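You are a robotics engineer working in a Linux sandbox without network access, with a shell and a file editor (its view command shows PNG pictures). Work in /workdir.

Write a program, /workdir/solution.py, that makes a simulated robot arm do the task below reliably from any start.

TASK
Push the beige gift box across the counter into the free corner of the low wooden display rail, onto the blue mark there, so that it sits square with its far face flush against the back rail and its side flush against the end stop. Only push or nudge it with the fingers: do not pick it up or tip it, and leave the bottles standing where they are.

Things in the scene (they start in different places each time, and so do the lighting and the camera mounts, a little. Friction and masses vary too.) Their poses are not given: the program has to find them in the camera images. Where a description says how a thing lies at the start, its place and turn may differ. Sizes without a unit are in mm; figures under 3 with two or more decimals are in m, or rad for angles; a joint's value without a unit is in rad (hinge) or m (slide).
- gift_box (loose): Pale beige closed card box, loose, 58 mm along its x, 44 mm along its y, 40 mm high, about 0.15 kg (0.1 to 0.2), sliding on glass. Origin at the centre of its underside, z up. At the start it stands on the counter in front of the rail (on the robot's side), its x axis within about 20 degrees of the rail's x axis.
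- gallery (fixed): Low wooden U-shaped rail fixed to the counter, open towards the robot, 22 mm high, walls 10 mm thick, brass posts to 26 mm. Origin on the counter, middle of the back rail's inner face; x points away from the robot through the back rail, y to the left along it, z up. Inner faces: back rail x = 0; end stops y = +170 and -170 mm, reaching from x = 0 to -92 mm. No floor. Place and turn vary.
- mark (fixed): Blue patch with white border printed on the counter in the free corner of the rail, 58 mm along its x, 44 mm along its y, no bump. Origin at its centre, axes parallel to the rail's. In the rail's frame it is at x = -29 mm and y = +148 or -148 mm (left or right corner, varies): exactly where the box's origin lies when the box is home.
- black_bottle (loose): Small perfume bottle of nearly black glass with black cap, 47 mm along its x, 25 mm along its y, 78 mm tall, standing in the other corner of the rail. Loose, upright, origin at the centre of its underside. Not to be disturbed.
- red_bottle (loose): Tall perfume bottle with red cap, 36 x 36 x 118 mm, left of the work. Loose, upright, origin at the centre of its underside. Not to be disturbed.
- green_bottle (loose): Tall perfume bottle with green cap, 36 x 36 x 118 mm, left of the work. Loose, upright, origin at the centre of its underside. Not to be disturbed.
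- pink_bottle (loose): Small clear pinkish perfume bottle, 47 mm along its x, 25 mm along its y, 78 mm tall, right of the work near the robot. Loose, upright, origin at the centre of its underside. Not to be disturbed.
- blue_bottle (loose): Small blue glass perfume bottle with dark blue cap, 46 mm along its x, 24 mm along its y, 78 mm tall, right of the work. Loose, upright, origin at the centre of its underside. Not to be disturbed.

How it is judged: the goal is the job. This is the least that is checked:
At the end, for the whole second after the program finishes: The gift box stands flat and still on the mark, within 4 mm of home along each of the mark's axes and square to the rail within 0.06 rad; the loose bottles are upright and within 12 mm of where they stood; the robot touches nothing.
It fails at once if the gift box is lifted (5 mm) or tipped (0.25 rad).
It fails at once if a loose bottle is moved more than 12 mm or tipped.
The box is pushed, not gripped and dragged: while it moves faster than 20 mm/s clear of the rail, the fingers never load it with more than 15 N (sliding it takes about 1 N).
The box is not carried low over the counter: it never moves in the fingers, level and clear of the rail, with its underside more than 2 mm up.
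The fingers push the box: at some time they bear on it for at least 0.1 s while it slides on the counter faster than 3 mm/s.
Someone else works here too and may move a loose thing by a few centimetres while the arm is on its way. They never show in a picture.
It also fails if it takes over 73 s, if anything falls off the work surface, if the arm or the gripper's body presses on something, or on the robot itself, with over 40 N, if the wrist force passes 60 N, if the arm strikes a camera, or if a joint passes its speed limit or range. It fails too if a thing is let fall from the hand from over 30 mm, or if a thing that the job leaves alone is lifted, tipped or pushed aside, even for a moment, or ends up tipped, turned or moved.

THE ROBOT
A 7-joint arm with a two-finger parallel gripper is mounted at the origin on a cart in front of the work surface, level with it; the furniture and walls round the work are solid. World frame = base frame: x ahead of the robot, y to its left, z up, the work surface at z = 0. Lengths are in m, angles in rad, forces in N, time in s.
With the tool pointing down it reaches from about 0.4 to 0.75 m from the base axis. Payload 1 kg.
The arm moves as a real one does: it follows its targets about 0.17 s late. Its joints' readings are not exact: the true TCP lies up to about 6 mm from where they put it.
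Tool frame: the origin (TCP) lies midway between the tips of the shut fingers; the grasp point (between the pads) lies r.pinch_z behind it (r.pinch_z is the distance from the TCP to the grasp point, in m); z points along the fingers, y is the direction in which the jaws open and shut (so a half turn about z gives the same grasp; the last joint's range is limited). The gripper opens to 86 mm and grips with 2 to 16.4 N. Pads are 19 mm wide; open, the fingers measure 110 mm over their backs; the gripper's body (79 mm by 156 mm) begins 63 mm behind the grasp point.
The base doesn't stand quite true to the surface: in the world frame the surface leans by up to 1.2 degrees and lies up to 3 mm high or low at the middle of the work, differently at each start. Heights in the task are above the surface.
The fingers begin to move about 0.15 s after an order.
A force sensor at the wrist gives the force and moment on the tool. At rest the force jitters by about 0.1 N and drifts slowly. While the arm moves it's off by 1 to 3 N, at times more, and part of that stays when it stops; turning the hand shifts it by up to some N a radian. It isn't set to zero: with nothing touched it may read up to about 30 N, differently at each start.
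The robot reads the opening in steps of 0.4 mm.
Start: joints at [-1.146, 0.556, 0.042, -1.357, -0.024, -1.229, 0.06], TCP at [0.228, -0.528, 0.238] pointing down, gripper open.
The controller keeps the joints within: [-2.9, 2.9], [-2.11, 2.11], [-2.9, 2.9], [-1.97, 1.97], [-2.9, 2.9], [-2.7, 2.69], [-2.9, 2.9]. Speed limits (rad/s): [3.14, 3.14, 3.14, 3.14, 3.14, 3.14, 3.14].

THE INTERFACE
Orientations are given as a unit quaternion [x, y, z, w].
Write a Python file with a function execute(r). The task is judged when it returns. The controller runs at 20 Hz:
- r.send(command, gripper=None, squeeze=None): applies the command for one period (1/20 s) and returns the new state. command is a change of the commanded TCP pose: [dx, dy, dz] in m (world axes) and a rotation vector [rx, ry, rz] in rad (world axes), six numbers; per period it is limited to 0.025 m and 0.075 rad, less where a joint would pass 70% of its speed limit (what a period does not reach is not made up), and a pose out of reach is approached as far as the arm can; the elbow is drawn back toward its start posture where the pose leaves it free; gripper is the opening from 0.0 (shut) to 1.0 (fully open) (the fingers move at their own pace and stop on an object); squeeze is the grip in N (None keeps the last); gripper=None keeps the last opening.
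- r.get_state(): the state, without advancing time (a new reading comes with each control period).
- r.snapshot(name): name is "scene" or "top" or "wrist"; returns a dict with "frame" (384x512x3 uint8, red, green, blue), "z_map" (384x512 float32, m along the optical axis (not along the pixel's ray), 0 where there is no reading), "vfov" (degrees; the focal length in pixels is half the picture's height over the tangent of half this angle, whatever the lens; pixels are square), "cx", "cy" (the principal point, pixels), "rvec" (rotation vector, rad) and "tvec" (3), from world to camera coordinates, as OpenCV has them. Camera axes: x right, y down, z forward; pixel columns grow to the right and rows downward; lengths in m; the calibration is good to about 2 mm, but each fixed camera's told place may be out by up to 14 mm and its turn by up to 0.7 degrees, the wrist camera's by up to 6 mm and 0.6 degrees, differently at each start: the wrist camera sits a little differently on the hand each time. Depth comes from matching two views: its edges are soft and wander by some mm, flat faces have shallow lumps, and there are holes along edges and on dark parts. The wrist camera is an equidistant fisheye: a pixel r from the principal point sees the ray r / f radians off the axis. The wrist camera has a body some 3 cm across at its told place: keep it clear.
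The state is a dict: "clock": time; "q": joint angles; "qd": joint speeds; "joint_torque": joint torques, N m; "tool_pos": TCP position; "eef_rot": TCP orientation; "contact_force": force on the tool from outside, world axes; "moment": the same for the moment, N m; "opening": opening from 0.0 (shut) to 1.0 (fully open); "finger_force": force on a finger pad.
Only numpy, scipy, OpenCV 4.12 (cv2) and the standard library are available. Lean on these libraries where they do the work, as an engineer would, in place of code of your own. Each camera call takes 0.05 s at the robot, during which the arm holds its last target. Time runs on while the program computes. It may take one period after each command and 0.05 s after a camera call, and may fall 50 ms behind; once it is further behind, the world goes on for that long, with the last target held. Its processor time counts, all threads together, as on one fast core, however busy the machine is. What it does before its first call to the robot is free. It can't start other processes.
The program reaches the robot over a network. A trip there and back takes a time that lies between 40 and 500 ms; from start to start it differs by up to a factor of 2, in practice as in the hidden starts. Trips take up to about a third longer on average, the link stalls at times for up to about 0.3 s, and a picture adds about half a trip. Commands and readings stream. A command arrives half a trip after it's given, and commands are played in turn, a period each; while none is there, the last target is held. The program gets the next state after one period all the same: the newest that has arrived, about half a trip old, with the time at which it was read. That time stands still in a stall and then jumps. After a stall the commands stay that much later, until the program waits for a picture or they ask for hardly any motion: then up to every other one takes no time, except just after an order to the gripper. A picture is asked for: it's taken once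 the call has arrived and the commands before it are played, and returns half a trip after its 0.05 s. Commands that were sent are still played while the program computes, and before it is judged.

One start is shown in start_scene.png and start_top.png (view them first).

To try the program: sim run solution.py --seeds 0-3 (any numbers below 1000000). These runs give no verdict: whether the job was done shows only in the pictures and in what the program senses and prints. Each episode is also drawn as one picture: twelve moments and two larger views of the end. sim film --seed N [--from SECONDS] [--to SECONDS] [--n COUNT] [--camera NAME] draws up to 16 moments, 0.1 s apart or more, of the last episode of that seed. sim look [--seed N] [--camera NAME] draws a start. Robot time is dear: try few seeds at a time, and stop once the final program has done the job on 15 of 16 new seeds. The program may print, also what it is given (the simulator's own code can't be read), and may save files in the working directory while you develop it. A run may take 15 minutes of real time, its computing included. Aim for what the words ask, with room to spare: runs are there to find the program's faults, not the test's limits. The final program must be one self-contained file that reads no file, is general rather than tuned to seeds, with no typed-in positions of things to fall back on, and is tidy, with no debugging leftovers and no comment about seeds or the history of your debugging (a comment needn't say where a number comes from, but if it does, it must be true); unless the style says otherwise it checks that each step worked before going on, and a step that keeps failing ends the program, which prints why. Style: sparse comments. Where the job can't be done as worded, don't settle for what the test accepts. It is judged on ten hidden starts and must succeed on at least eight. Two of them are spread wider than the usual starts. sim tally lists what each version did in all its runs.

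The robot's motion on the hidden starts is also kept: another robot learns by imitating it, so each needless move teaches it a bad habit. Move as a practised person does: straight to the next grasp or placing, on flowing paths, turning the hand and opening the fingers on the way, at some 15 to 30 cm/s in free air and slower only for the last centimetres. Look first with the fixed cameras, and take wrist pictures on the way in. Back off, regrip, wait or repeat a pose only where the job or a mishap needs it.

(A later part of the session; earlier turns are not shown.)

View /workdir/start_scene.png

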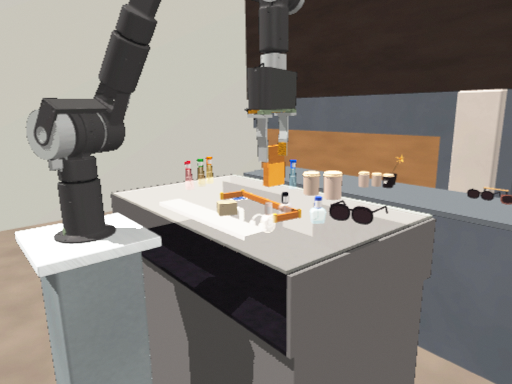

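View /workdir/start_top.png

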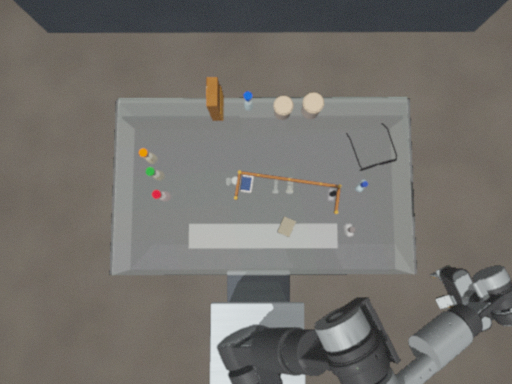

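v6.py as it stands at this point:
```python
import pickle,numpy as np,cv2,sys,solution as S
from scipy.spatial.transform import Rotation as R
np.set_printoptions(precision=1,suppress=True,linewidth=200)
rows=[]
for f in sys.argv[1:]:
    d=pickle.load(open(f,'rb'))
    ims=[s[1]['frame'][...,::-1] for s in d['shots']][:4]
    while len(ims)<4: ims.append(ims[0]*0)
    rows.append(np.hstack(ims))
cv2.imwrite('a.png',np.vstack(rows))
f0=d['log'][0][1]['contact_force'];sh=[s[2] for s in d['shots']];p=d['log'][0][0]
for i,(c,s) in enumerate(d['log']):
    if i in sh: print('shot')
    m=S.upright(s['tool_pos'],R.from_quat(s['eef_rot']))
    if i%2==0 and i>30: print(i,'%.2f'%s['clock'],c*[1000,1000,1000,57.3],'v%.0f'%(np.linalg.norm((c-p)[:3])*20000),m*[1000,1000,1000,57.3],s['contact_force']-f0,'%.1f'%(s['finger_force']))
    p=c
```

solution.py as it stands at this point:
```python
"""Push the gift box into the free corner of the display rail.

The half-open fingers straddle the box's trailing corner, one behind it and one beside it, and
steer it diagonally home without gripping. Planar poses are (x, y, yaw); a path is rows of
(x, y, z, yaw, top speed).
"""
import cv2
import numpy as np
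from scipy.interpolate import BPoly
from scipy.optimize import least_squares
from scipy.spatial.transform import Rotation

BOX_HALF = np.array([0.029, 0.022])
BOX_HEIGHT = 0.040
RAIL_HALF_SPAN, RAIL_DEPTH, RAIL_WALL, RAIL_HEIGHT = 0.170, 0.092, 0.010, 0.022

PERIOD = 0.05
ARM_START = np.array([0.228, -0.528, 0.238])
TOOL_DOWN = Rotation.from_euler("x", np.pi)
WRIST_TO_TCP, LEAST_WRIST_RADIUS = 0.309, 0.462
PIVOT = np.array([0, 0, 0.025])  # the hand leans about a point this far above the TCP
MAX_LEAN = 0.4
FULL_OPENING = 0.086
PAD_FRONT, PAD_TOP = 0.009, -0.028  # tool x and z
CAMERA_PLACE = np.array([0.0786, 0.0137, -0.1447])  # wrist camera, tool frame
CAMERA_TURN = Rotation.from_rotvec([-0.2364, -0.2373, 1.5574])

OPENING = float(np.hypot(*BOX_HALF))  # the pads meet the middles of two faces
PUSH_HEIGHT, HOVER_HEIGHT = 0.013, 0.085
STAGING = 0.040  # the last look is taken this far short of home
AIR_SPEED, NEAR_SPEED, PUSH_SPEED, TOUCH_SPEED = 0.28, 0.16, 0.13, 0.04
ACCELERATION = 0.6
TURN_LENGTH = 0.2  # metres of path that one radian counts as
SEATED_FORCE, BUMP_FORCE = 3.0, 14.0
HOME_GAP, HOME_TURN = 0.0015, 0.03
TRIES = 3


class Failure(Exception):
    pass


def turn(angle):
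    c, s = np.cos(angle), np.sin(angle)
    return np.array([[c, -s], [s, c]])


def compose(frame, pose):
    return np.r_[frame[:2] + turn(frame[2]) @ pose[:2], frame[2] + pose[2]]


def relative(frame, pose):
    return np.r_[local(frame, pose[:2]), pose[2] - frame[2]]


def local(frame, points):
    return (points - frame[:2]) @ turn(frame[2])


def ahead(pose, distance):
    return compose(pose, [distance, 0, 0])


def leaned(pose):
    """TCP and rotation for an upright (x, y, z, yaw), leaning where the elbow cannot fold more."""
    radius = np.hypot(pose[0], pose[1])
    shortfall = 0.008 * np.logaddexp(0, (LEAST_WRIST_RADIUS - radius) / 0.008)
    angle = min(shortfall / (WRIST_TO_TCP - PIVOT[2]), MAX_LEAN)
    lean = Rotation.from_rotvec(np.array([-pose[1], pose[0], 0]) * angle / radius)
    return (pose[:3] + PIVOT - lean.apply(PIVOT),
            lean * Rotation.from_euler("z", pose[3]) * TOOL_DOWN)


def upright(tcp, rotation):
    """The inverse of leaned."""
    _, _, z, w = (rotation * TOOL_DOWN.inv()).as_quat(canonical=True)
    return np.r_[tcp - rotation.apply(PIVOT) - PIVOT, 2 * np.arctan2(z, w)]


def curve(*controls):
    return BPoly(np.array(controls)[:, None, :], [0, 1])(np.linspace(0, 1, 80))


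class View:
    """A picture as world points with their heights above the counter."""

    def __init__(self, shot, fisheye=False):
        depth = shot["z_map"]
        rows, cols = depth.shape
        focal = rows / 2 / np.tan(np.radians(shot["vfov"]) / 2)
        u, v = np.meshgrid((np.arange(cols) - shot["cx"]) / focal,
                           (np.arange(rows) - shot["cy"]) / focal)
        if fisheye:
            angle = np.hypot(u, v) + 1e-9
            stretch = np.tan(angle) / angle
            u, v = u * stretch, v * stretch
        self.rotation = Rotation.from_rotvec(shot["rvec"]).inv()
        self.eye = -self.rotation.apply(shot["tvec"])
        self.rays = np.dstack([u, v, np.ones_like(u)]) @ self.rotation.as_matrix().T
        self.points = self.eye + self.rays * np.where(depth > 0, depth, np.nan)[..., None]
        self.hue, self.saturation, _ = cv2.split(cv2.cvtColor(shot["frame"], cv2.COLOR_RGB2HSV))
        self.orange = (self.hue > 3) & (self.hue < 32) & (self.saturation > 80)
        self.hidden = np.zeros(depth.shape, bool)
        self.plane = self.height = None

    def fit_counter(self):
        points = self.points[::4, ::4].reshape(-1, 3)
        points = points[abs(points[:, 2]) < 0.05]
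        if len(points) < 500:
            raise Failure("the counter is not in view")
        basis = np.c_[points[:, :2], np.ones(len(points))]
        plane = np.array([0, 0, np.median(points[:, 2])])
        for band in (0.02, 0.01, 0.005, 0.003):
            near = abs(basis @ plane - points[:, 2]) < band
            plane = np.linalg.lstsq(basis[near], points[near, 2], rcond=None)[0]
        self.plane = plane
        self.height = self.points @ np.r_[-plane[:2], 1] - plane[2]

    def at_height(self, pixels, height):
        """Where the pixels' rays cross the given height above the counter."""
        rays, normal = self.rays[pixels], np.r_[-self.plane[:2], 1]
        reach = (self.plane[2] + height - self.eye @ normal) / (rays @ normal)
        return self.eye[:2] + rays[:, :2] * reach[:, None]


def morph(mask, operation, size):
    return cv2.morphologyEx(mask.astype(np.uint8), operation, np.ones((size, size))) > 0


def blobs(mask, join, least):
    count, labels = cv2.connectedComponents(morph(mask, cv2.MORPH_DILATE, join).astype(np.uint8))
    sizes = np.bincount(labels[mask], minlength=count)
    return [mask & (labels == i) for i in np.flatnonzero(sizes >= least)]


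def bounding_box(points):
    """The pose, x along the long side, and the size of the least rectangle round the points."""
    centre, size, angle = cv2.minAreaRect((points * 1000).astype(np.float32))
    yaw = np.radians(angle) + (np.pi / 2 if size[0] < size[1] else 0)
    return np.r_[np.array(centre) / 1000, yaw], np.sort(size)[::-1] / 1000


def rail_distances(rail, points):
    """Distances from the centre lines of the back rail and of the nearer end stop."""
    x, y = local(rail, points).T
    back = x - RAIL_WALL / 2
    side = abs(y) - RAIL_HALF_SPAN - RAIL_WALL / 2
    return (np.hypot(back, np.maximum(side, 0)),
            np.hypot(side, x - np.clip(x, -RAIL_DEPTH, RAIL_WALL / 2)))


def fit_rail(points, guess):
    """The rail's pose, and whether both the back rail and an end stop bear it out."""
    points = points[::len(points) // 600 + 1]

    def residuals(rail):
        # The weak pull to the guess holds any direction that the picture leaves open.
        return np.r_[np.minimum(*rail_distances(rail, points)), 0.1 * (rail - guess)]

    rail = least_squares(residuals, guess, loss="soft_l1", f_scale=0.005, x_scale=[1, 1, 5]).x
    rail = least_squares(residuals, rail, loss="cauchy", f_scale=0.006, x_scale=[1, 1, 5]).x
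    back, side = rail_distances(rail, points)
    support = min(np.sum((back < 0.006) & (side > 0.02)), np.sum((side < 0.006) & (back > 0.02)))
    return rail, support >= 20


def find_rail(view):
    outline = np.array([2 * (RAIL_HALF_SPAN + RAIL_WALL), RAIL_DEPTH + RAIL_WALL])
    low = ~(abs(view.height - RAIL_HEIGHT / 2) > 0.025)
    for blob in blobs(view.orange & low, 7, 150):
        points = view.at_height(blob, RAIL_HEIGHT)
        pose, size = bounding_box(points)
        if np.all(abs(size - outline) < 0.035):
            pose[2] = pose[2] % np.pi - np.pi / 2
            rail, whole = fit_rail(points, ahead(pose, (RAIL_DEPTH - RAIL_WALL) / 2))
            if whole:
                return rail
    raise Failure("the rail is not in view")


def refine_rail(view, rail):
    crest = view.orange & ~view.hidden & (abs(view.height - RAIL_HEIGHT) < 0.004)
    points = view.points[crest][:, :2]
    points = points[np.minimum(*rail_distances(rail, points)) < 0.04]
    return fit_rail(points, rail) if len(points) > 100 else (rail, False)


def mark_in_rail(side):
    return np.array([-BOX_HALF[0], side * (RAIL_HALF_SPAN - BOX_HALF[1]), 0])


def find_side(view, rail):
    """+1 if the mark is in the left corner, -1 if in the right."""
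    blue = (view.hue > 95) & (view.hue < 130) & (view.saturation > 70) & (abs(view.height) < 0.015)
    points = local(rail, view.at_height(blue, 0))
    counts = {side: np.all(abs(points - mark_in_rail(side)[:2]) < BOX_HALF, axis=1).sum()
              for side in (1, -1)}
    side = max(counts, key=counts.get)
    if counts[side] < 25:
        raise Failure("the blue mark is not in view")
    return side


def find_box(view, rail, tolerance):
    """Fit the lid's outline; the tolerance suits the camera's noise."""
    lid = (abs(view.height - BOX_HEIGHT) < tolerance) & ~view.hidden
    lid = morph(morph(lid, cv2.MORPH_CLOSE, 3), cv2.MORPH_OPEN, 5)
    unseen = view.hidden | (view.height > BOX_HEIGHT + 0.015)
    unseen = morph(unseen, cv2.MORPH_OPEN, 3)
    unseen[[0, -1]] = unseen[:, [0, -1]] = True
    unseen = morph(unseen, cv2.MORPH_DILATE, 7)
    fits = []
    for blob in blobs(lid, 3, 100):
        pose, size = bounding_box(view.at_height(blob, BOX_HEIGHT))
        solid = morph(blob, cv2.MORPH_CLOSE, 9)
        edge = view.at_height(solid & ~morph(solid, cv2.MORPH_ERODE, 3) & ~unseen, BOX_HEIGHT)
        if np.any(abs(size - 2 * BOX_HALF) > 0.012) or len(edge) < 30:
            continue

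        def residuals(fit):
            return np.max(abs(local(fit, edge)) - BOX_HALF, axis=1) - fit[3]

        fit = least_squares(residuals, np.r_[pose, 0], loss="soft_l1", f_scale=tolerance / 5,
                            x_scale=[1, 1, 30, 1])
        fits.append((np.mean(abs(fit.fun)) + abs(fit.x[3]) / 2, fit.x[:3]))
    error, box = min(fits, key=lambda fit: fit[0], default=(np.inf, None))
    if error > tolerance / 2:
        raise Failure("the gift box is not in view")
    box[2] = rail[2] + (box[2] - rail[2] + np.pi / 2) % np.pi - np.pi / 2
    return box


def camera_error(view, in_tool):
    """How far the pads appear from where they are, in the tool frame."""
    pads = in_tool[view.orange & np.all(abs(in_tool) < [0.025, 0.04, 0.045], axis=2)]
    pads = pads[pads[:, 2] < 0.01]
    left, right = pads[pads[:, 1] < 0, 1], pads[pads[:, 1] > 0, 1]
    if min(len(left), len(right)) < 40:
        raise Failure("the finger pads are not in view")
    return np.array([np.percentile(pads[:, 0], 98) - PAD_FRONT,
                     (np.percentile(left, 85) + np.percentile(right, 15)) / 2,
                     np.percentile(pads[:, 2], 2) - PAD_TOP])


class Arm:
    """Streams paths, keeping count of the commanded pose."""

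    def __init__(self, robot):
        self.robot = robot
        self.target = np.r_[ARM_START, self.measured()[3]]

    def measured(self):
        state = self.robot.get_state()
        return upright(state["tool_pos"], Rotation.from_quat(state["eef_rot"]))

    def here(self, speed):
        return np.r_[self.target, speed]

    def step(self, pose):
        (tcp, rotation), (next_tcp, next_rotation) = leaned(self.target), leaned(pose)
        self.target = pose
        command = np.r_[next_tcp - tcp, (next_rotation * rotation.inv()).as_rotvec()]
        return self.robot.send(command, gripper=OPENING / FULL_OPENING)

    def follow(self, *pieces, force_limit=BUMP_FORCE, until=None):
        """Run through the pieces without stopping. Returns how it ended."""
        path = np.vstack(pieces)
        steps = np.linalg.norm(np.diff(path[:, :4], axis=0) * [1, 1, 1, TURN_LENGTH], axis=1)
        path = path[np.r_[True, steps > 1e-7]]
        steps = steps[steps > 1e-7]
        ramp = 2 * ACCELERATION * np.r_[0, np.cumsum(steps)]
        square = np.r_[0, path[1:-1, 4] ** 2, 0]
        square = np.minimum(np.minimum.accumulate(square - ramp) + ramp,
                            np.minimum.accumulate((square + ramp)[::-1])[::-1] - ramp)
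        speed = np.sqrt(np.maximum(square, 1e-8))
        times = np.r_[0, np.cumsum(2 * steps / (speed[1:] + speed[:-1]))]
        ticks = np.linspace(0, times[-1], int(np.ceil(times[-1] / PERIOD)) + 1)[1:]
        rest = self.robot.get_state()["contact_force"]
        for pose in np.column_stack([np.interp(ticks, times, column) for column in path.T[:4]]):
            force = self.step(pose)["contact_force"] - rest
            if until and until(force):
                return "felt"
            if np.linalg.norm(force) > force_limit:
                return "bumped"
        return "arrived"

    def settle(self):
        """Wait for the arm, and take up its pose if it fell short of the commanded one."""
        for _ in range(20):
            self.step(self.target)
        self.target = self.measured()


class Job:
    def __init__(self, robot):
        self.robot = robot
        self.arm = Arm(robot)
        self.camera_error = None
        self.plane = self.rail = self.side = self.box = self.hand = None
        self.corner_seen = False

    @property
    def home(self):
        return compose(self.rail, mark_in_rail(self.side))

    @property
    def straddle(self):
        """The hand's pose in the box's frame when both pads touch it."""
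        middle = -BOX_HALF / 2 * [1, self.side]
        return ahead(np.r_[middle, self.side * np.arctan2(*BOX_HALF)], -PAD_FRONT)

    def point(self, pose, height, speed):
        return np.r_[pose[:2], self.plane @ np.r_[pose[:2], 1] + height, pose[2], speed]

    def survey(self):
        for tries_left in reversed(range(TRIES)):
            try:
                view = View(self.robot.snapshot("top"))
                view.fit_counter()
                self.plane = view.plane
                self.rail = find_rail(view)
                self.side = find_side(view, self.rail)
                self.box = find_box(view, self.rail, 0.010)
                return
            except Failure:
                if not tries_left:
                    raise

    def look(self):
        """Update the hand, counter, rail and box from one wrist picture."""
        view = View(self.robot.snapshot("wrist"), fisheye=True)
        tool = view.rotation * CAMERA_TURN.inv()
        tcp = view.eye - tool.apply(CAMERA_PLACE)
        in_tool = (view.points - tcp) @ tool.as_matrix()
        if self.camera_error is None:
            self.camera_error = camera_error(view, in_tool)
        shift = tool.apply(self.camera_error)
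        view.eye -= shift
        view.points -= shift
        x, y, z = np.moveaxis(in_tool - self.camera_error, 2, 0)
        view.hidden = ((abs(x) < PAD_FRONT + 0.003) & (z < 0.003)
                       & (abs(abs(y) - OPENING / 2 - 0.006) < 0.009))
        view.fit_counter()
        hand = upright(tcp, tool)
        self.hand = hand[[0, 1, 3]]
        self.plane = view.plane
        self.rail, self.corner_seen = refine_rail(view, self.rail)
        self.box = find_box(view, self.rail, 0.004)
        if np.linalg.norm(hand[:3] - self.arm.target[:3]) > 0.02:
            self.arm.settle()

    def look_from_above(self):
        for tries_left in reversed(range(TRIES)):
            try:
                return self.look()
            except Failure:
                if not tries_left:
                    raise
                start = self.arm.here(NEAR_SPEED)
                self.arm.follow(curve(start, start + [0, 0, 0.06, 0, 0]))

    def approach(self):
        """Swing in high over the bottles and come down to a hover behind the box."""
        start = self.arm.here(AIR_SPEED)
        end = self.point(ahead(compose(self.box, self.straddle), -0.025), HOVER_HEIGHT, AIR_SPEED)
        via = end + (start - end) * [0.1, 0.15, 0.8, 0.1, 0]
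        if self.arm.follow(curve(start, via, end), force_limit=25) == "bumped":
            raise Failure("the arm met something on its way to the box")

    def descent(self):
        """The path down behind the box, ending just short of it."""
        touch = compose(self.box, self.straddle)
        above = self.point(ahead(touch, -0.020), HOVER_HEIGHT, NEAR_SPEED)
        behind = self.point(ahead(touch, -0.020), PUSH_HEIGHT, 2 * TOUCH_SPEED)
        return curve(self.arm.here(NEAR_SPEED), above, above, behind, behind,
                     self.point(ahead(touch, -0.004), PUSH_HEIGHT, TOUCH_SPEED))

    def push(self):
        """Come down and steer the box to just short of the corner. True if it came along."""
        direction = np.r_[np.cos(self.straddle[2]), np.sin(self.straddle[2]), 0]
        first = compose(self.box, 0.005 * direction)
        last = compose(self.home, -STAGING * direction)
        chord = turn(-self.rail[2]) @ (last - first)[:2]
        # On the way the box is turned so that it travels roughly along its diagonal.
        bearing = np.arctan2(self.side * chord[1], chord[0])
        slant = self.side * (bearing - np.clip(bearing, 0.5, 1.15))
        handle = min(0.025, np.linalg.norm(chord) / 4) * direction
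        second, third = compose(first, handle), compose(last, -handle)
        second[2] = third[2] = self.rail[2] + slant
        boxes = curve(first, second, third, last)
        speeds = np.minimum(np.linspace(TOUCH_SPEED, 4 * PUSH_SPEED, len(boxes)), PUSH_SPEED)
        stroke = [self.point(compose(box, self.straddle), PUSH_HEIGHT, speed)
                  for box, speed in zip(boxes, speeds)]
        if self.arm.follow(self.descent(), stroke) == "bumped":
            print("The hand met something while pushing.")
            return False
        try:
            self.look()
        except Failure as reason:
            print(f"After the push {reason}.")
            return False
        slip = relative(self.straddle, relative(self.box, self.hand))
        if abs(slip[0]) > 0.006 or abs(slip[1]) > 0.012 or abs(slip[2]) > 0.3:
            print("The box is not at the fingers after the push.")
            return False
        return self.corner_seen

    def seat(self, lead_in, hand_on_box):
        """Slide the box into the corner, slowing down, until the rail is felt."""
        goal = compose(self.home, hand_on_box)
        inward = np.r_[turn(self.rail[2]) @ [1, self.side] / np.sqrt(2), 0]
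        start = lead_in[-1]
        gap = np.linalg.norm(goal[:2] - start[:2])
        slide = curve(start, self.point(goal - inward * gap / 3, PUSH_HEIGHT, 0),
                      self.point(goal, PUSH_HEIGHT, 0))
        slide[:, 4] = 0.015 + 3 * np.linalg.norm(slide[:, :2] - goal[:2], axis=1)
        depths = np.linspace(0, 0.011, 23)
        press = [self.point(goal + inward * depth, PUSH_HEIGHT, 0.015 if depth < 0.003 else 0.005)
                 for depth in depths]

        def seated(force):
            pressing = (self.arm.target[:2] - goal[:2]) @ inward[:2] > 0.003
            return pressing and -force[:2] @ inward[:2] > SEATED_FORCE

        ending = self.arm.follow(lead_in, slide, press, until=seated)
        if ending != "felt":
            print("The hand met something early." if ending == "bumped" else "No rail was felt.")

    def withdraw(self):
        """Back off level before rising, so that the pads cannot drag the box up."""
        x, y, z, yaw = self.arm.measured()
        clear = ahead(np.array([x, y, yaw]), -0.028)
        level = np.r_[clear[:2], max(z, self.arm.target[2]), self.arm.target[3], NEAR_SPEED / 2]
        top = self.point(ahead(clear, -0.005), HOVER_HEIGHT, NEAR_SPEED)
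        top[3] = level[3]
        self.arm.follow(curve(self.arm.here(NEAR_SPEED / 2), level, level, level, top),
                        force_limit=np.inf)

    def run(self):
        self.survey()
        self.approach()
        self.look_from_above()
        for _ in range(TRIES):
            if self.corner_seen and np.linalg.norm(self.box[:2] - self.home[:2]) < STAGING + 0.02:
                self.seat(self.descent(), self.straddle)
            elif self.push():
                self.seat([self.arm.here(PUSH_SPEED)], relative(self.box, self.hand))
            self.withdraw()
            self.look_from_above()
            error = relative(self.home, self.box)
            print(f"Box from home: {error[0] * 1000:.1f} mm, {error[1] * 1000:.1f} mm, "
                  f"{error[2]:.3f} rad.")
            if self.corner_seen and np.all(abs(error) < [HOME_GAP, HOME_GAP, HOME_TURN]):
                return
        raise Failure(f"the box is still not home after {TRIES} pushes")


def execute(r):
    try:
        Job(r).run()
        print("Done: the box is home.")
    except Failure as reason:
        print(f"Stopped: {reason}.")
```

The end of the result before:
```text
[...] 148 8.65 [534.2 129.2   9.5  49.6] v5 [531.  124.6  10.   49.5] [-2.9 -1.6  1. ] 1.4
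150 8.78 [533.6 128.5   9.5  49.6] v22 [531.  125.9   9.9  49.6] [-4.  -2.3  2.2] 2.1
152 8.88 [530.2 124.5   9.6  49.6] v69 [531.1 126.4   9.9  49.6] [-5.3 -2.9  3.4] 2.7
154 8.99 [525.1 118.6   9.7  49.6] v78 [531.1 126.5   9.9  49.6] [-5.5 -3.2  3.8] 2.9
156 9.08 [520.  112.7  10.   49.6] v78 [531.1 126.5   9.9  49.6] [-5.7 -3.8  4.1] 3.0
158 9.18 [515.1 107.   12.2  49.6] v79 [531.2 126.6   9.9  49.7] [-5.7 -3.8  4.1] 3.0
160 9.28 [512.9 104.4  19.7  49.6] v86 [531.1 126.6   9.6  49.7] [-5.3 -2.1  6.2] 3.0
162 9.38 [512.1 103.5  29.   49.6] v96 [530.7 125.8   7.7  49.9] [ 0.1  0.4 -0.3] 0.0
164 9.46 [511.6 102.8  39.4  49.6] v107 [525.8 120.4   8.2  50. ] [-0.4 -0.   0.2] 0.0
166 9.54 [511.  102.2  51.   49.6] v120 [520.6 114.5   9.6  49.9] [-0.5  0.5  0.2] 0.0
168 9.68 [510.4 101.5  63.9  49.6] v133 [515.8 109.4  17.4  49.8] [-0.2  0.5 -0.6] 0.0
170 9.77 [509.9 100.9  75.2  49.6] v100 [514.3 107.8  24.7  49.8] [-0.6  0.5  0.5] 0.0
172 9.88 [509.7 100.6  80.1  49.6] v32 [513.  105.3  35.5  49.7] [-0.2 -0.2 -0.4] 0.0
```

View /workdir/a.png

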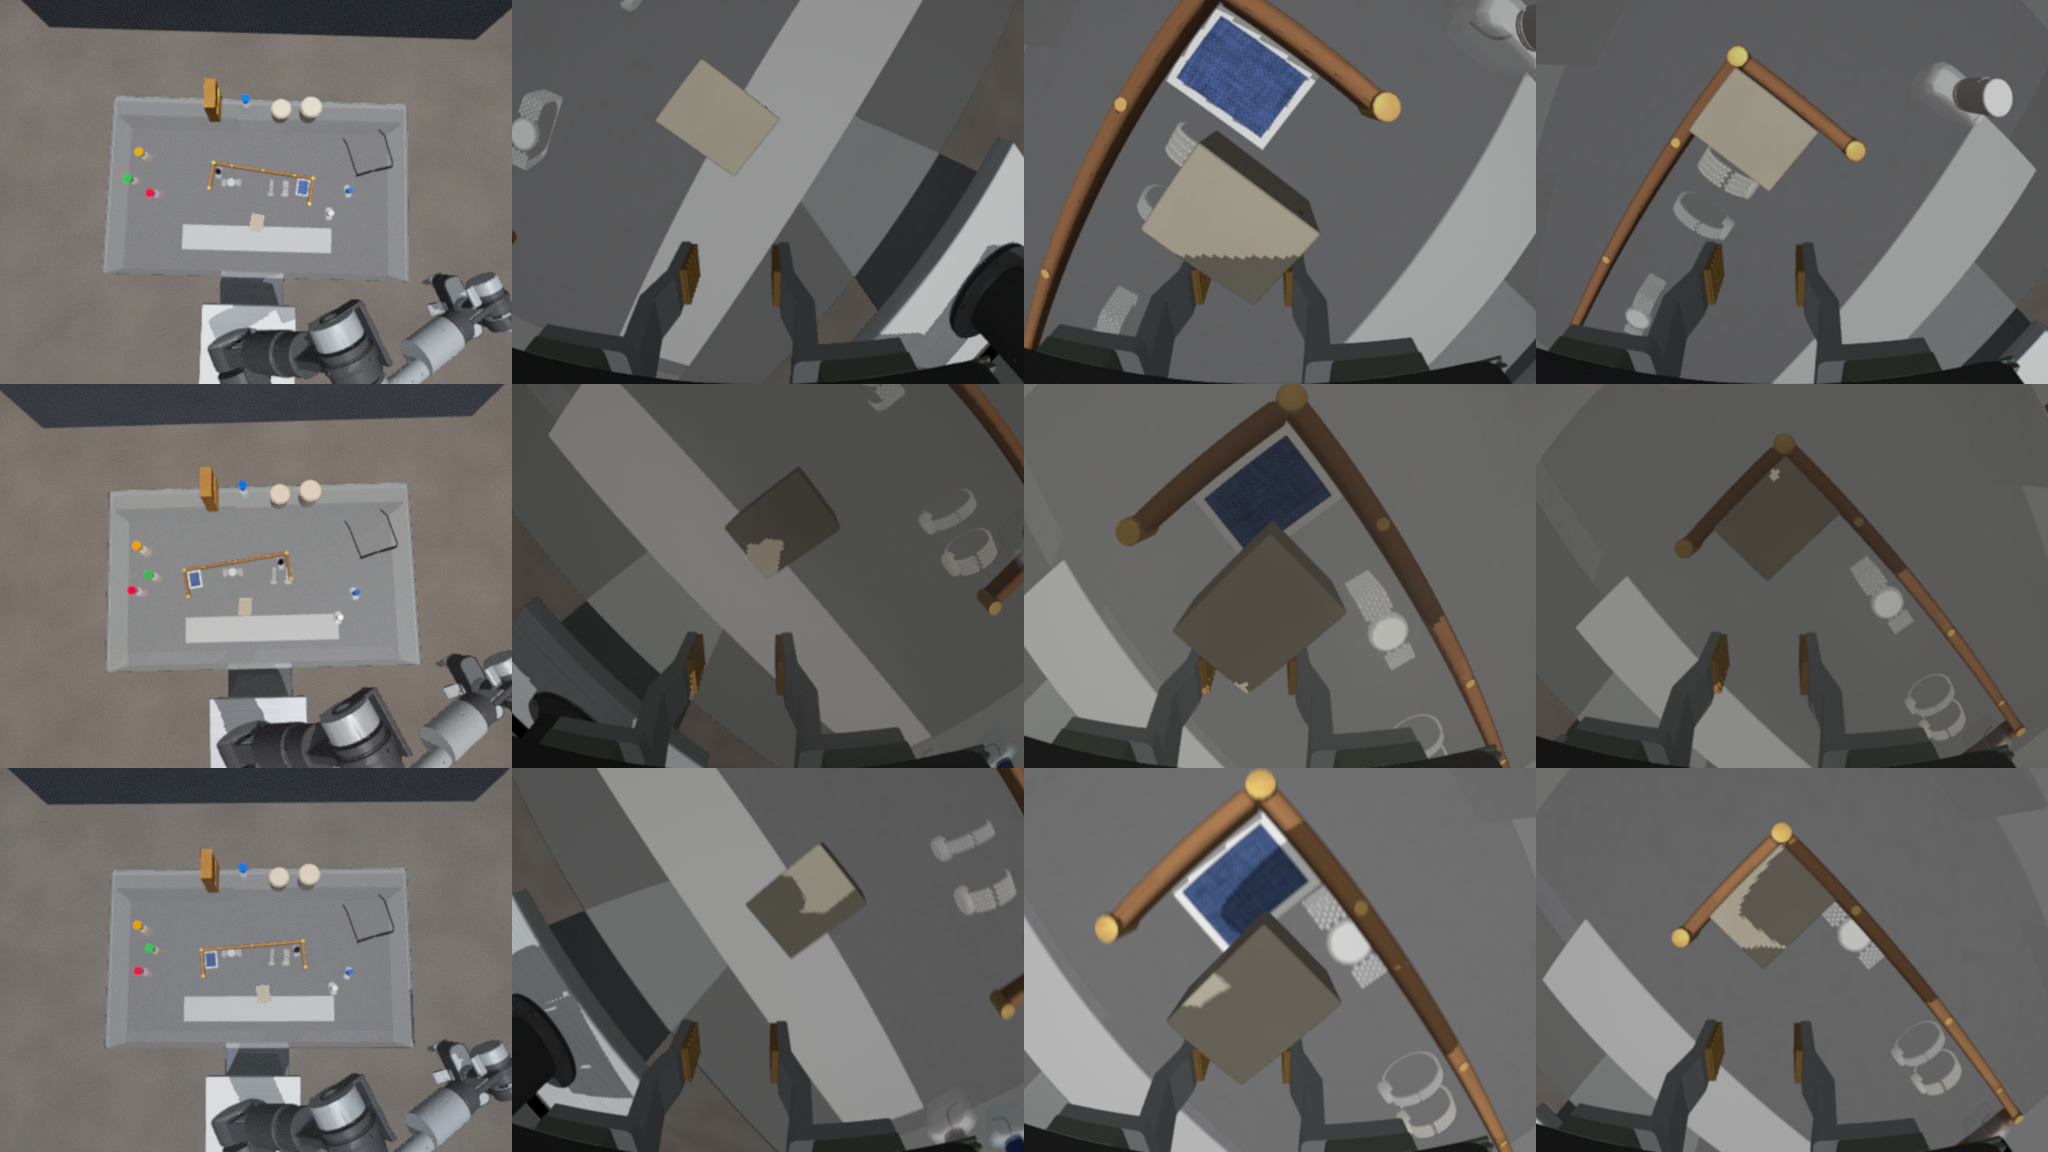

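```bash
cd /workdir; python3 v6.py data/r42968.pkl | tail -34;  python3 v6.py data/r49521.pkl | tail -32
```

```text
102 5.79 [ 517.1 -102.4   14.5  -60.5] v128 [479.6 -67.1  15.8 -61. ] [0.1 0.6 0.6] 0.2
104 5.92 [ 522.6 -109.5   14.6  -60.5] v75 [491.5 -78.4  15.1 -60.9] [0.1 1.1 0.8] 0.2
106 6.03 [ 524.3 -112.    14.7  -60.5] v17 [500.8 -87.2  15.2 -60.8] [-0.5  0.7  0.1] 0.2
shot
108 6.48 [ 525.1 -114.9   14.7  -60.4] v44 [ 523.3 -111.5   15.1  -60.6] [0.1 0.1 0.5] 0.2
110 6.59 [ 527.6 -123.4   14.8  -60.1] v104 [ 523.8 -111.6   15.2  -60.6] [-0.5 -0.1  0.1] 0.1
112 6.68 [ 531.3 -134.2   15.   -59.7] v107 [ 524.1 -111.6   15.2  -60.5] [-0.4  0.1  0.3] 0.1
114 6.78 [ 534.4 -142.2   15.2  -59.5] v80 [ 524.8 -112.6   15.2  -60.4] [-0.3  0.8  1. ] 0.2
116 6.88 [ 537.1 -148.    15.3  -59.3] v59 [ 527.  -118.4   15.3  -60.1] [-0.5  1.4 -0. ] 0.2
118 6.99 [ 539.3 -152.3   15.4  -59.2] v44 [ 530.  -129.9   15.5  -59.9] [0.3 0.9 0.2] 0.1
120 7.03 [ 541.  -155.3   15.4  -59.2] v33 [ 530.9 -133.4   15.5  -59.9] [0.1 0.1 0.1] 0.1
122 7.19 [ 542.5 -157.5   15.5  -59.2] v24 [ 535.6 -145.2   15.6  -59.6] [-0.8  0.2  1.3] 0.2
124 7.29 [ 543.6 -159.1   15.5  -59.2] v18 [ 537.9 -149.9   15.7  -59.4] [-0.7  0.1  0.4] 0.1
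126 7.39 [ 544.5 -160.3   15.6  -59.2] v15 [ 539.7 -153.    15.7  -59.3] [-0.3  0.   1. ] 0.2
128 7.48 [ 545.4 -161.5   15.6  -59.2] v15 [ 541.3 -155.3   15.8  -59.2] [-0.2  0.3  0.5] 0.1
130 7.57 [ 545.9 -162.1   15.6  -59.2] v5 [ 542.4 -157.    15.8  -59.2] [0.1 0.1 0.4] 0.1
132 7.67 [ 546.2 -162.5   15.6  -59.2] v5 [ 543.5 -158.7   15.9  -59.2] [-0.4  0.1  0.3] 0.1
134 7.78 [ 546.5 -162.9   15.6  -59.2] v5 [ 544.6 -160.1   15.9  -59.2] [-0.1  0.4  0.2] 0.1
136 7.88 [ 546.8 -163.3   15.6  -59.2] v5 [ 545.  -160.9   15.9  -59.2] [-0.5  0.5  0.4] 0.3
138 7.99 [ 547.1 -163.7   15.6  -59.2] v5 [ 545.1 -161.2   15.8  -59.2] [-1.5  0.9  1.1] 0.8
140 8.09 [ 547.4 -164.1   15.7  -59.2] v5 [ 545.1 -161.4   15.8  -59.2] [-2.4  1.4  1.8] 1.2
142 8.17 [ 547.7 -164.5   15.7  -59.2] v5 [ 545.1 -161.5   15.8  -59.2] [-2.9  1.9  2.5] 1.5
144 8.25 [ 546.2 -162.1   15.7  -59.2] v35 [ 545.2 -161.5   15.8  -59.1] [-3.7  2.4  3.2] 2.0
146 8.38 [ 542.4 -156.    15.7  -59.2] v77 [ 545.2 -161.6   15.7  -59.1] [-5.   3.1  4.5] 2.7
148 8.48 [ 538.3 -149.5   15.8  -59.2] v77 [ 545.3 -161.6   15.7  -59.1] [-5.6  3.7  5.2] 2.9
150 8.59 [ 534.2 -143.    16.6  -59.2] v77 [ 545.3 -161.6   15.7  -59.2] [-5.5  3.2  4.9] 2.9
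152 8.68 [ 531.3 -138.3   21.8  -59.2] v81 [ 545.2 -161.6   15.2  -59.1] [-4.8  0.8  4.3] 2.2
154 8.79 [ 530.4 -136.9   30.4  -59.2] v90 [ 544.2 -157.3   13.1  -59.2] [ 0.9 -0.4 -0.1] 0.0
156 8.89 [ 530.  -136.1   40.2  -59.2] v100 [ 539.6 -147.7   14.4  -59. ] [-0.  -0.1  0.1] 0.0
158 8.99 [ 529.5 -135.4   51.   -59.2] v112 [ 534.8 -141.6   18.1  -59. ] [-0.4  0.3  0.1] 0.0
160 9.09 [ 529.1 -134.6   63.1  -59.2] v125 [ 533.6 -138.7   25.4  -59.1] [ 0.5 -0.3 -0.1] 0.0
162 9.19 [ 528.6 -133.9   75.8  -59.2] v123 [ 532.  -137.    34.4  -59.1] [-0.2 -0.3 -0. ] 0.0
164 9.25 [ 528.3 -133.4   83.8  -59.2] v64 [ 531.2 -136.5   40.   -59.2] [ 0.1 -0.3 -0.2] 0.0
166 9.38 [ 528.2 -133.2   86.9  -59.2] v31 [ 528.1 -135.    53.7  -59.2] [-0.1  0.2 -0.9] 0.0
116 6.58 [514.9 148.9  11.9  60.5] v17 [494.1 110.4  12.1  60. ] [-0.2 -0.3  0.7] 0.2
shot
118 7.11 [515.8 150.9  11.9  59.9] v31 [514.2 148.6  12.1  60.5] [-0.6 -0.1 -0.2] 0.2
120 7.23 [518.6 156.6  11.8  58.2] v74 [514.6 149.   12.2  60.5] [-0.4 -0.1 -0.5] 0.2
122 7.32 [521.8 162.9  11.7  56.4] v67 [514.7 149.1  12.2  60.5] [-0.4 -0.  -0.6] 0.2
124 7.43 [524.6 168.1  11.7  55.2] v56 [514.9 149.4  12.3  60.4] [-0.6 -0.5 -0.8] 0.2
126 7.53 [527.  172.3  11.6  54.3] v46 [515.9 152.1  12.2  59.9] [-0.6 -0.4 -0.2] 0.2
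128 7.62 [529.  175.7  11.6  53.8] v37 [517.8 157.1  12.2  58.8] [-1.   0.6 -0.2] 0.2
130 7.72 [530.7 178.3  11.6  53.4] v30 [520.7 162.2  12.1  57.3] [-0.1  0.1 -0.3] 0.3
132 7.83 [532.1 180.3  11.6  53.3] v23 [523.7 167.4  12.1  55.8] [-0.6  0.2  0.6] 0.3
134 7.93 [533.2 181.9  11.6  53.2] v17 [526.1 171.6  12.   54.8] [-0.1  0.2  0.7] 0.3
136 8.03 [534.1 183.1  11.6  53.2] v15 [528.  174.7  11.9  54.2] [-0.1  0.4  1.1] 0.3
138 8.12 [535.  184.2  11.6  53.2] v14 [529.9 177.4  12.   53.7] [-0.2  0.2  0.8] 0.3
140 8.22 [535.4 184.8  11.6  53.2] v5 [531.3 179.4  11.9  53.4] [-0.   0.4  0.2] 0.3
142 8.32 [535.7 185.2  11.6  53.2] v5 [532.6 181.2  12.   53.3] [-0.6  0.1  0.7] 0.3
144 8.40 [536.  185.6  11.6  53.2] v5 [533.4 182.1  12.   53.2] [-0.8 -0.2  0.6] 0.3
146 8.52 [536.3 186.   11.6  53.2] v5 [534.2 183.   12.   53.1] [-0.8 -0.4  0.7] 0.5
148 8.61 [536.6 186.4  11.6  53.2] v5 [534.3 183.1  12.   53. ] [-1.6 -0.8  1.2] 0.8
150 8.72 [536.9 186.8  11.6  53.2] v5 [534.3 183.2  12.   53. ] [-2.5 -1.6  1.8] 1.3
152 8.82 [537.2 187.2  11.6  53.2] v5 [534.3 183.2  11.9  53. ] [-3.5 -1.6  2.3] 1.7
154 8.92 [535.5 184.9  11.7  53.2] v36 [534.4 183.3  11.9  53. ] [-4.5 -2.2  2.8] 2.2
156 9.03 [531.1 179.   11.7  53.2] v78 [534.5 183.3  11.9  53.1] [-5.5 -2.5  3.4] 2.7
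158 9.14 [526.4 172.8  11.9  53.2] v78 [534.5 183.3  11.9  53.1] [-5.7 -2.9  3.7] 2.9
160 9.23 [521.8 166.6  12.6  53.2] v78 [534.5 183.3  11.9  53.1] [-5.9 -2.8  3.7] 3.0
162 9.33 [518.2 161.9  17.5  53.2] v81 [534.5 183.3  11.9  53.1] [-5.8 -2.6  6.2] 3.1
164 9.43 [517.1 160.4  26.2  53.2] v91 [534.4 183.3  10.6  53.3] [-1.3 -0.8  2.7] 1.4
166 9.53 [516.6 159.6  36.   53.2] v101 [530.3 179.6   9.8  53.6] [ 0.3  1.  -0.5] 0.0
168 9.63 [516.  158.9  46.9  53.2] v113 [524.1 172.8  11.2  53.5] [ 0.1  0.7 -0.3] 0.0
170 9.73 [515.5 158.2  59.1  53.2] v126 [520.1 167.6  16.1  53.4] [-0.3  0.4 -0.3] 0.0
172 9.83 [515.  157.5  72.   53.2] v126 [519.4 163.8  24.6  53.3] [ 0.6 -0.1 -0.8] 0.0
174 9.93 [514.6 157.1  80.3  53.2] v66 [518.1 161.7  33.3  53.3] [-0.6  0.7 -0.6] 0.0
176 10.03 [514.5 156.9  83.4  53.2] v32 [516.8 160.4  43.7  53.2] [-0.1  0.2 -0.9] 0.0
```

```bash
cd /workdir; cat > v7.py <<'E'
import pickle,numpy as np,cv2,sys,solution as S
# rectified close-up of the final picture: lid plane with the fitted home outline
out=[]
for f in sys.argv[1:]:
    d=pickle.load(open(f,'rb'));n,p,_=d['shots'][-1];box,rail,plane=d['notes'][-1]
    v=S.View(p,True);tool=v.rotation*S.CAMERA_TURN.inv();eye=v.eye-tool.apply(d['cam'])
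    home=S.compose(rail,S.mark_in_rail(d['side']));row=[]
    for h in(.04,.021):
        g=np.stack(np.meshgrid(np.arange(400),np.arange(400)),-1)
        q=np.stack([(200-g[...,1])/4400,(200-g[...,0])/4400],-1)@S.turn(home[2]).T+home[:2]
        P=np.dstack([q,q@plane[:2]+plane[2]+h])-eye;C=P@v.rotation.as_matrix()
        r=np.hypot(C[...,0],C[...,1]);k=np.arctan2(r,C[...,2])/r*192/np.tan(np.radians(p['vfov'])/2)
        im=cv2.remap(p['frame'][...,::-1],(C[...,0]*k+p['cx']).astype('f4'),(C[...,1]*k+p['cy']).astype('f4'),cv2.INTER_CUBIC)
        im=np.clip(im*(150/np.median(im)),0,255).astype('u1')
        cv2.rectangle(im,(200-97,200-128),(200+97,200+128),(0,255,0));cv2.putText(im,f[5:-4],(5,395),0,.5,(0,0,255));row.append(im)
    out.append(np.hstack(row) if len(sys.argv)<5 else row[0])
n=2 if len(sys.argv)<5 else 4
while len(out)%n: out.append(out[0]*0)
cv2.imwrite('a.png',np.vstack([np.hstack(out[i:i+n]) for i in range(0,len(out),n)]))
E
python3 v7.py data/r42968.pkl data/r49521.pkl data/r38643.pkl
```

View /workdir/a.png

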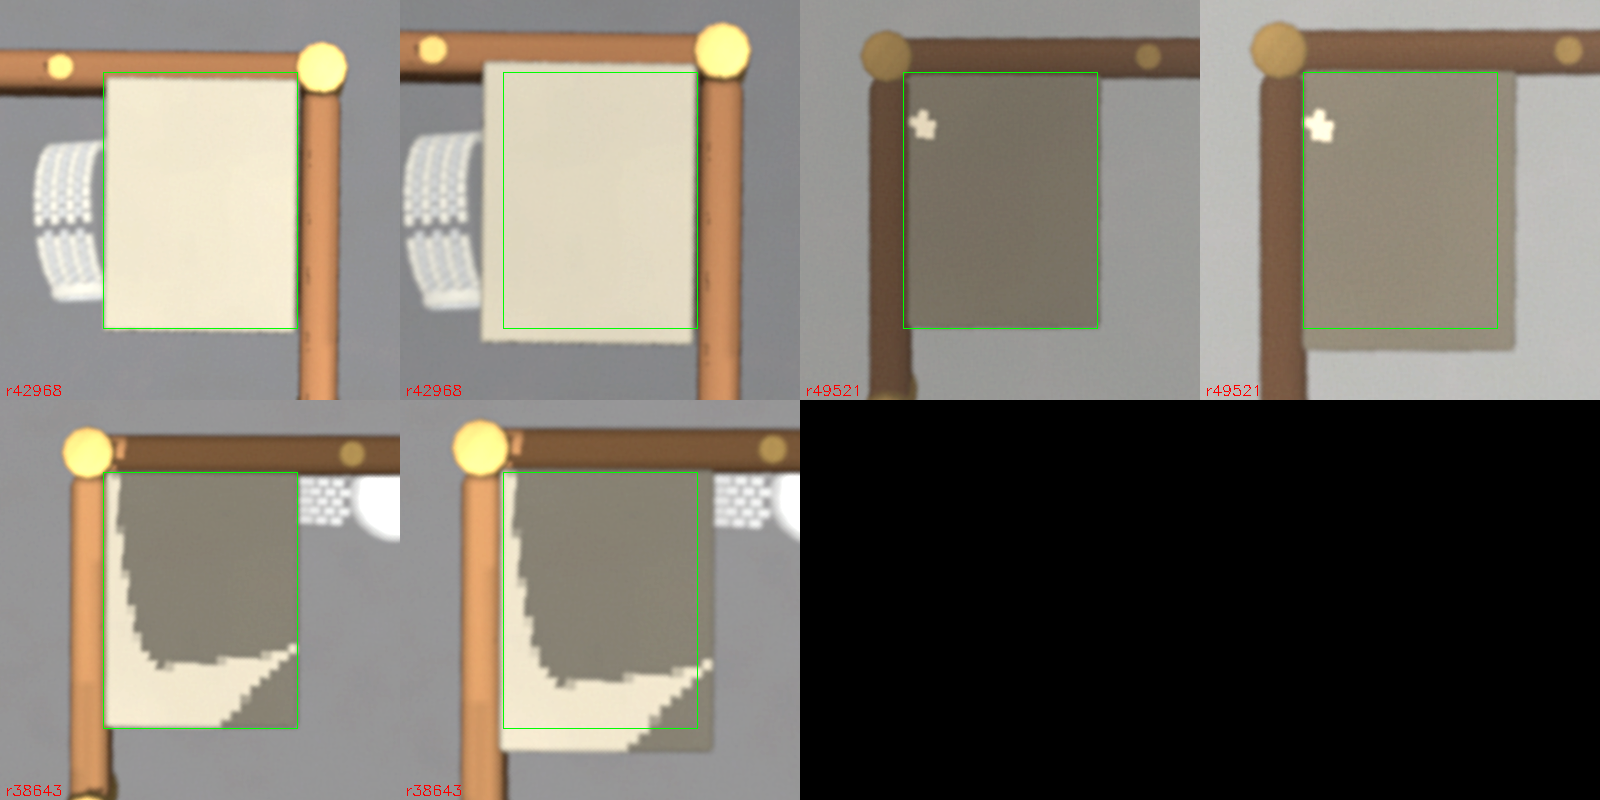

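```bash
cd /workdir; python3 - <<'E'
s=open('solution.py').read()
def rep(a,b):
    global s
    assert s.count(a)==1,a
    s=s.replace(a,b)
rep("WRIST_TO_TCP, LEAST_WRIST_RADIUS = 0.309, 0.462","SHOULDER_HEIGHT, WRIST_TO_TCP = 0.282, 0.309\nLEAST_FOLD = 0.466  # shoulder to wrist, with the elbow just short of its limit")
rep('''    shortfall = 0.008 * np.logaddexp(0, (LEAST_WRIST_RADIUS - radius) / 0.008)
''','''    rise = min(pose[2] + WRIST_TO_TCP - SHOULDER_HEIGHT, LEAST_FOLD)
    shortfall = 0.008 * np.logaddexp(0, (np.sqrt(LEAST_FOLD ** 2 - rise ** 2) - radius) / 0.008)
''')
rep("0.28, 0.16, 0.13, 0.04","0.28, 0.20, 0.14, 0.04")
rep("def refine_rail(view, rail):","def refine_rail(view, rail, box):")
rep('''    points = points[np.minimum(*rail_distances(rail, points)) < 0.04]
''','''    points = points[np.minimum(*rail_distances(rail, points)) < 0.04]
    # Next to the box the crest may be half hidden, which would shift the fit.
    points = points[np.linalg.norm(points - box[:2], axis=1) > 0.042]
''')
rep('''        self.rail, self.corner_seen = refine_rail(view, self.rail)
        self.box = find_box(view, self.rail, 0.004)
''','''        self.box = find_box(view, self.rail, 0.004)
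        self.rail, self.corner_seen = refine_rail(view, self.rail, self.box)
''')
rep('''        x, y, z, yaw = self.arm.measured()
        clear = ahead(np.array([x, y, yaw]), -0.028)
        level = np.r_[clear[:2], max(z, self.arm.target[2]), self.arm.target[3], NEAR_SPEED / 2]
        top = self.point(ahead(clear, -0.005), HOVER_HEIGHT, NEAR_SPEED)
        top[3] = level[3]
        self.arm.follow(curve(self.arm.here(NEAR_SPEED / 2), level, level, level, top),
                        force_limit=np.inf)
''','''        now, start = self.arm.measured(), self.arm.here(NEAR_SPEED / 2)
        clear = compose(np.r_[now[:2], start[3]], [-0.026, self.side * 0.006, 0])
        level = np.r_[clear[:2], max(now[2], start[2]), start[3:]]
        top = self.point(clear, HOVER_HEIGHT, AIR_SPEED)
        self.arm.follow(curve(start, level, level, level, top), force_limit=np.inf)
''')
open('solution.py','w').write(s)
E
cat > clr.py <<'E'
import pickle,numpy as np,sys,solution as S
from scipy.spatial.transform import Rotation as R
for f in sys.argv[1:]:
    d=pickle.load(open(f,'rb'));v=S.View(d['shots'][0][1]);v.fit_counter()
    r0=d['notes'][0][1];r1,pl=d['notes'][-1][1:]
    m=S.morph((v.height>.05)&(v.height<.2),2,3)&(v.points[...,0]>.3)&(v.points[...,0]<.95)&(abs(v.points[...,1])<.5)
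    m&=np.isfinite(v.height)
    xy=S.local(r0,v.points[m][:,:2])@S.turn(r1[2]).T+r1[:2];P=np.c_[xy,xy@pl[:2]+pl[2]+v.height[m]]
    best=[(9,),(9,)]
    for c,s in d['log']:
        q=(P-s['tool_pos'])@R.from_quat(s['eef_rot']).as_matrix()
        for k,(cen,half) in enumerate((([0,0,-.1345],[.04,.078,.06]),([0,0,-.04],[.01,.031,.04]))):
            e=np.linalg.norm(np.maximum(abs(q-cen)-half,0),axis=1);i=e.argmin()
            if e[i]<best[k][0]:best[k]=(e[i],s['clock'],v.height[m][i])
    print(f,'body %.3f t%.1f h%.3f'%best[0],' fingers %.3f t%.1f h%.3f'%best[1])
E
cat solution.py dev_tail.py > dev.py; sim run dev.py --seeds 18,20,23,28,10; python3 clr.py data/r*.pkl
```

```text
seed 18: ran (11.91 s)
  peaks (forces smoothed over 0.04 s; joint_speed as a share of its limit): {'wrist_N': 9.15, 'joint_speed': 0.2}
  printed:
    top  box [450.5 146.5   1.4] home [582.3 237.4  -9.7] side 1 rel [-114.6 -111.8   11.1]
    t4.5 box [445.9 133.1  -1. ] home [578.9 225.6 -10.2] True rel [-114.5 -114.5    9.2] slip [-18.    1.    1.4]
    t7.3 box [543.8 190.3 -10.3] home [579.2 222.3 -10.1] True rel [-29.1 -37.7  -0.2] slip [-0.2  0.1 -0.3]
    t10.5 box [579.8 223.4 -10.4] home [580.4 223.8 -10.4] True rel [-0.5 -0.5  0. ] slip [-25.7   6.5  -0.1]
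    Box from home: -0.5 mm, -0.5 mm, 0.001 rad.
    Done
    cam [-3.1  1.1 -4.9] q4min -1.950 ff 3.7
    data/r59698.pkl
seed 20: ran (17.62 s)
  peaks (forces smoothed over 0.04 s; joint_speed as a share of its limit): {'wrist_N': 8.23, 'joint_speed': 0.2}
  printed:
    top  box [ 473.7 -118.8    8.4] home [626.4  64.6   0.7] side 1 rel [-154.9 -181.5    7.7]
    t3.4 box [ 476.5 -112.5   12.2] home [632.5  73.5  -0.2] True rel [-155.3 -186.6   12.4] slip [-34.1   1.1  -4.8]
    t7.0 box [604.1  36.1   6. ] home [632.5  71.5   0.3] True rel [-28.7 -35.2   5.8] slip [ 0.1  2.6 -6.5]
    t10.0 box [631.5  72.7   0. ] home [633.9  72.5  -0.1] True rel [-2.3  0.2  0.1] slip [-22.7   9.7  -6.3]
    Box from home: -2.3 mm, 0.2 mm, 0.002 rad.
    t13.2 box [628.7  72.7   0.1] home [634.3  72.9  -0.2] True rel [-5.5 -0.2  0.3] slip [-21.8   2.2  -0.2]
    Box from home: -5.5 mm, -0.2 mm, 0.005 rad.
    t16.3 box [631.1  72.7   0.5] home [634.1  72.5  -0.1] True rel [-3.   0.1  0.5] slip [-23.3   4.4  -0.6]
    Box from home: -3.0 mm, 0.1 mm, 0.009 rad.
    Stopped the box is still not home after 3 pushes
    cam [ 0.6  0.6 -3.8] q4min -1.926 ff 3.2
    data/r35494.pkl
seed 23: ran (11.24 s)
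  peaks (forces smoothed over 0.04 s; joint_speed as a share of its limit): {'wrist_N': 8.72, 'joint_speed': 0.25}; upsets: ['red_bottle was moved 27 mm at 3.3 s']
  printed:
    top  box [420.  130.9  -7.4] home [533.3 -22.9  -9.4] side -1 rel [-136.9  133.3    2. ]
    t3.7 box [419.  135.5  -7.8] home [533.9 -20.   -8.5] True rel [-136.6  136.9    0.7] slip [-15.4  -8.3   0.3]
    t6.5 box [509.7  20.5 -11.7] home [533.5 -17.3  -9.4] True rel [-29.7  33.4  -2.3] slip [-0.1 -0.9  3. ]
    t9.9 box [534.4 -17.9  -9.2] home [534.4 -18.2  -9.3] True rel [-0.1  0.3  0.2] slip [-25.6  -9.3   2.7]
    Box from home: -0.1 mm, 0.3 mm, 0.003 rad.
    Done
    cam [-1.2  0.8 -5.4] q4min -1.942 ff 3.2
    data/r55088.pkl
seed 28: ran (11.97 s)
  peaks (forces smoothed over 0.04 s; joint_speed as a share of its limit): {'wrist_N': 8.09, 'joint_speed': 0.28}
  printed:
    top  box [428.3 209.4 -26.5] home [548.2   0.9 -10.1] side -1 rel [-154.7  184.3  -16.4]
    t4.1 box [435.2 194.2 -24.4] home [555.  -19.5  -9.9] True rel [-154.6  190.   -14.6] slip [-32.1  -5.8  -2.2]
    t7.6 box [531.   22.   -9.5] home [553.  -17.3 -11.4] True rel [-29.3  34.2   1.9] slip [-0.4  0.9 -0.6]
    t10.6 box [554.1 -18.7 -11.3] home [554.  -19.2 -11.1] True rel [ 0.   0.6 -0.2] slip [-26.   -6.7  -0.8]
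    Box from home: 0.0 mm, 0.6 mm, -0.004 rad.
    Done
    cam [ 2.7 -2.3  1.7] q4min -1.939 ff 3.2
    data/r63764.pkl
seed 10: ran (11.32 s)
  peaks (forces smoothed over 0.04 s; joint_speed as a share of its limit): {'wrist_N': 9.08, 'joint_speed': 0.22}
  printed:
    top  box [501.6 -59.4 -21.8] home [ 597.3 -250.6   -8.1] side -1 rel [-121.8  175.8  -13.6]
    t3.4 box [504.6 -70.1 -22.6] home [ 599.2 -262.    -8.3] True rel [-121.4  176.2  -14.3] slip [-31.5  -5.9   0.9]
    t6.8 box [ 574.5 -220.4   -8.4] home [ 598.9 -260.    -8.3] True rel [-29.8  35.7  -0. ] slip [-0.5  0.4 -0.2]
    t9.9 box [ 600.7 -261.1   -8.2] home [ 600.  -261.2   -8.3] True rel [0.7 0.2 0.1] slip [-26.6  -6.2  -0.4]
    Box from home: 0.7 mm, 0.2 mm, 0.001 rad.
    Done
    cam [-3.3 -3.4  1.9] q4min -1.856 ff 3.8
    data/r44218.pkl
seed 10 drawn, picture: /workdir/pics/film_15_10.png
seed 18 drawn, picture: /workdir/pics/film_15_18.png
seed 20 drawn, picture: /workdir/pics/film_15_20.png
seed 23 drawn, picture: /workdir/pics/film_15_23.png
seed 28 drawn, picture: /workdir/pics/film_15_28.png
5 run
data/r35494.pkl body 0.106 t5.7 h0.071  fingers 0.099 t2.8 h0.079
data/r38643.pkl body 0.093 t4.9 h0.068  fingers 0.134 t2.8 h0.081
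data/r42968.pkl body 0.032 t8.7 h0.077  fingers 0.080 t8.7 h0.053
data/r44218.pkl body 0.018 t9.1 h0.079  fingers 0.065 t9.0 h0.052
data/r49521.pkl body 0.083 t9.3 h0.108  fingers 0.115 t9.3 h0.057
data/r55088.pkl body 0.120 t4.7 h0.117  fingers 0.164 t1.9 h0.078
data/r59698.pkl body 0.029 t9.4 h0.111  fingers 0.073 t9.5 h0.059
data/r63764.pkl body 0.012 t5.1 h0.109  fingers 0.058 t4.6 h0.095
```

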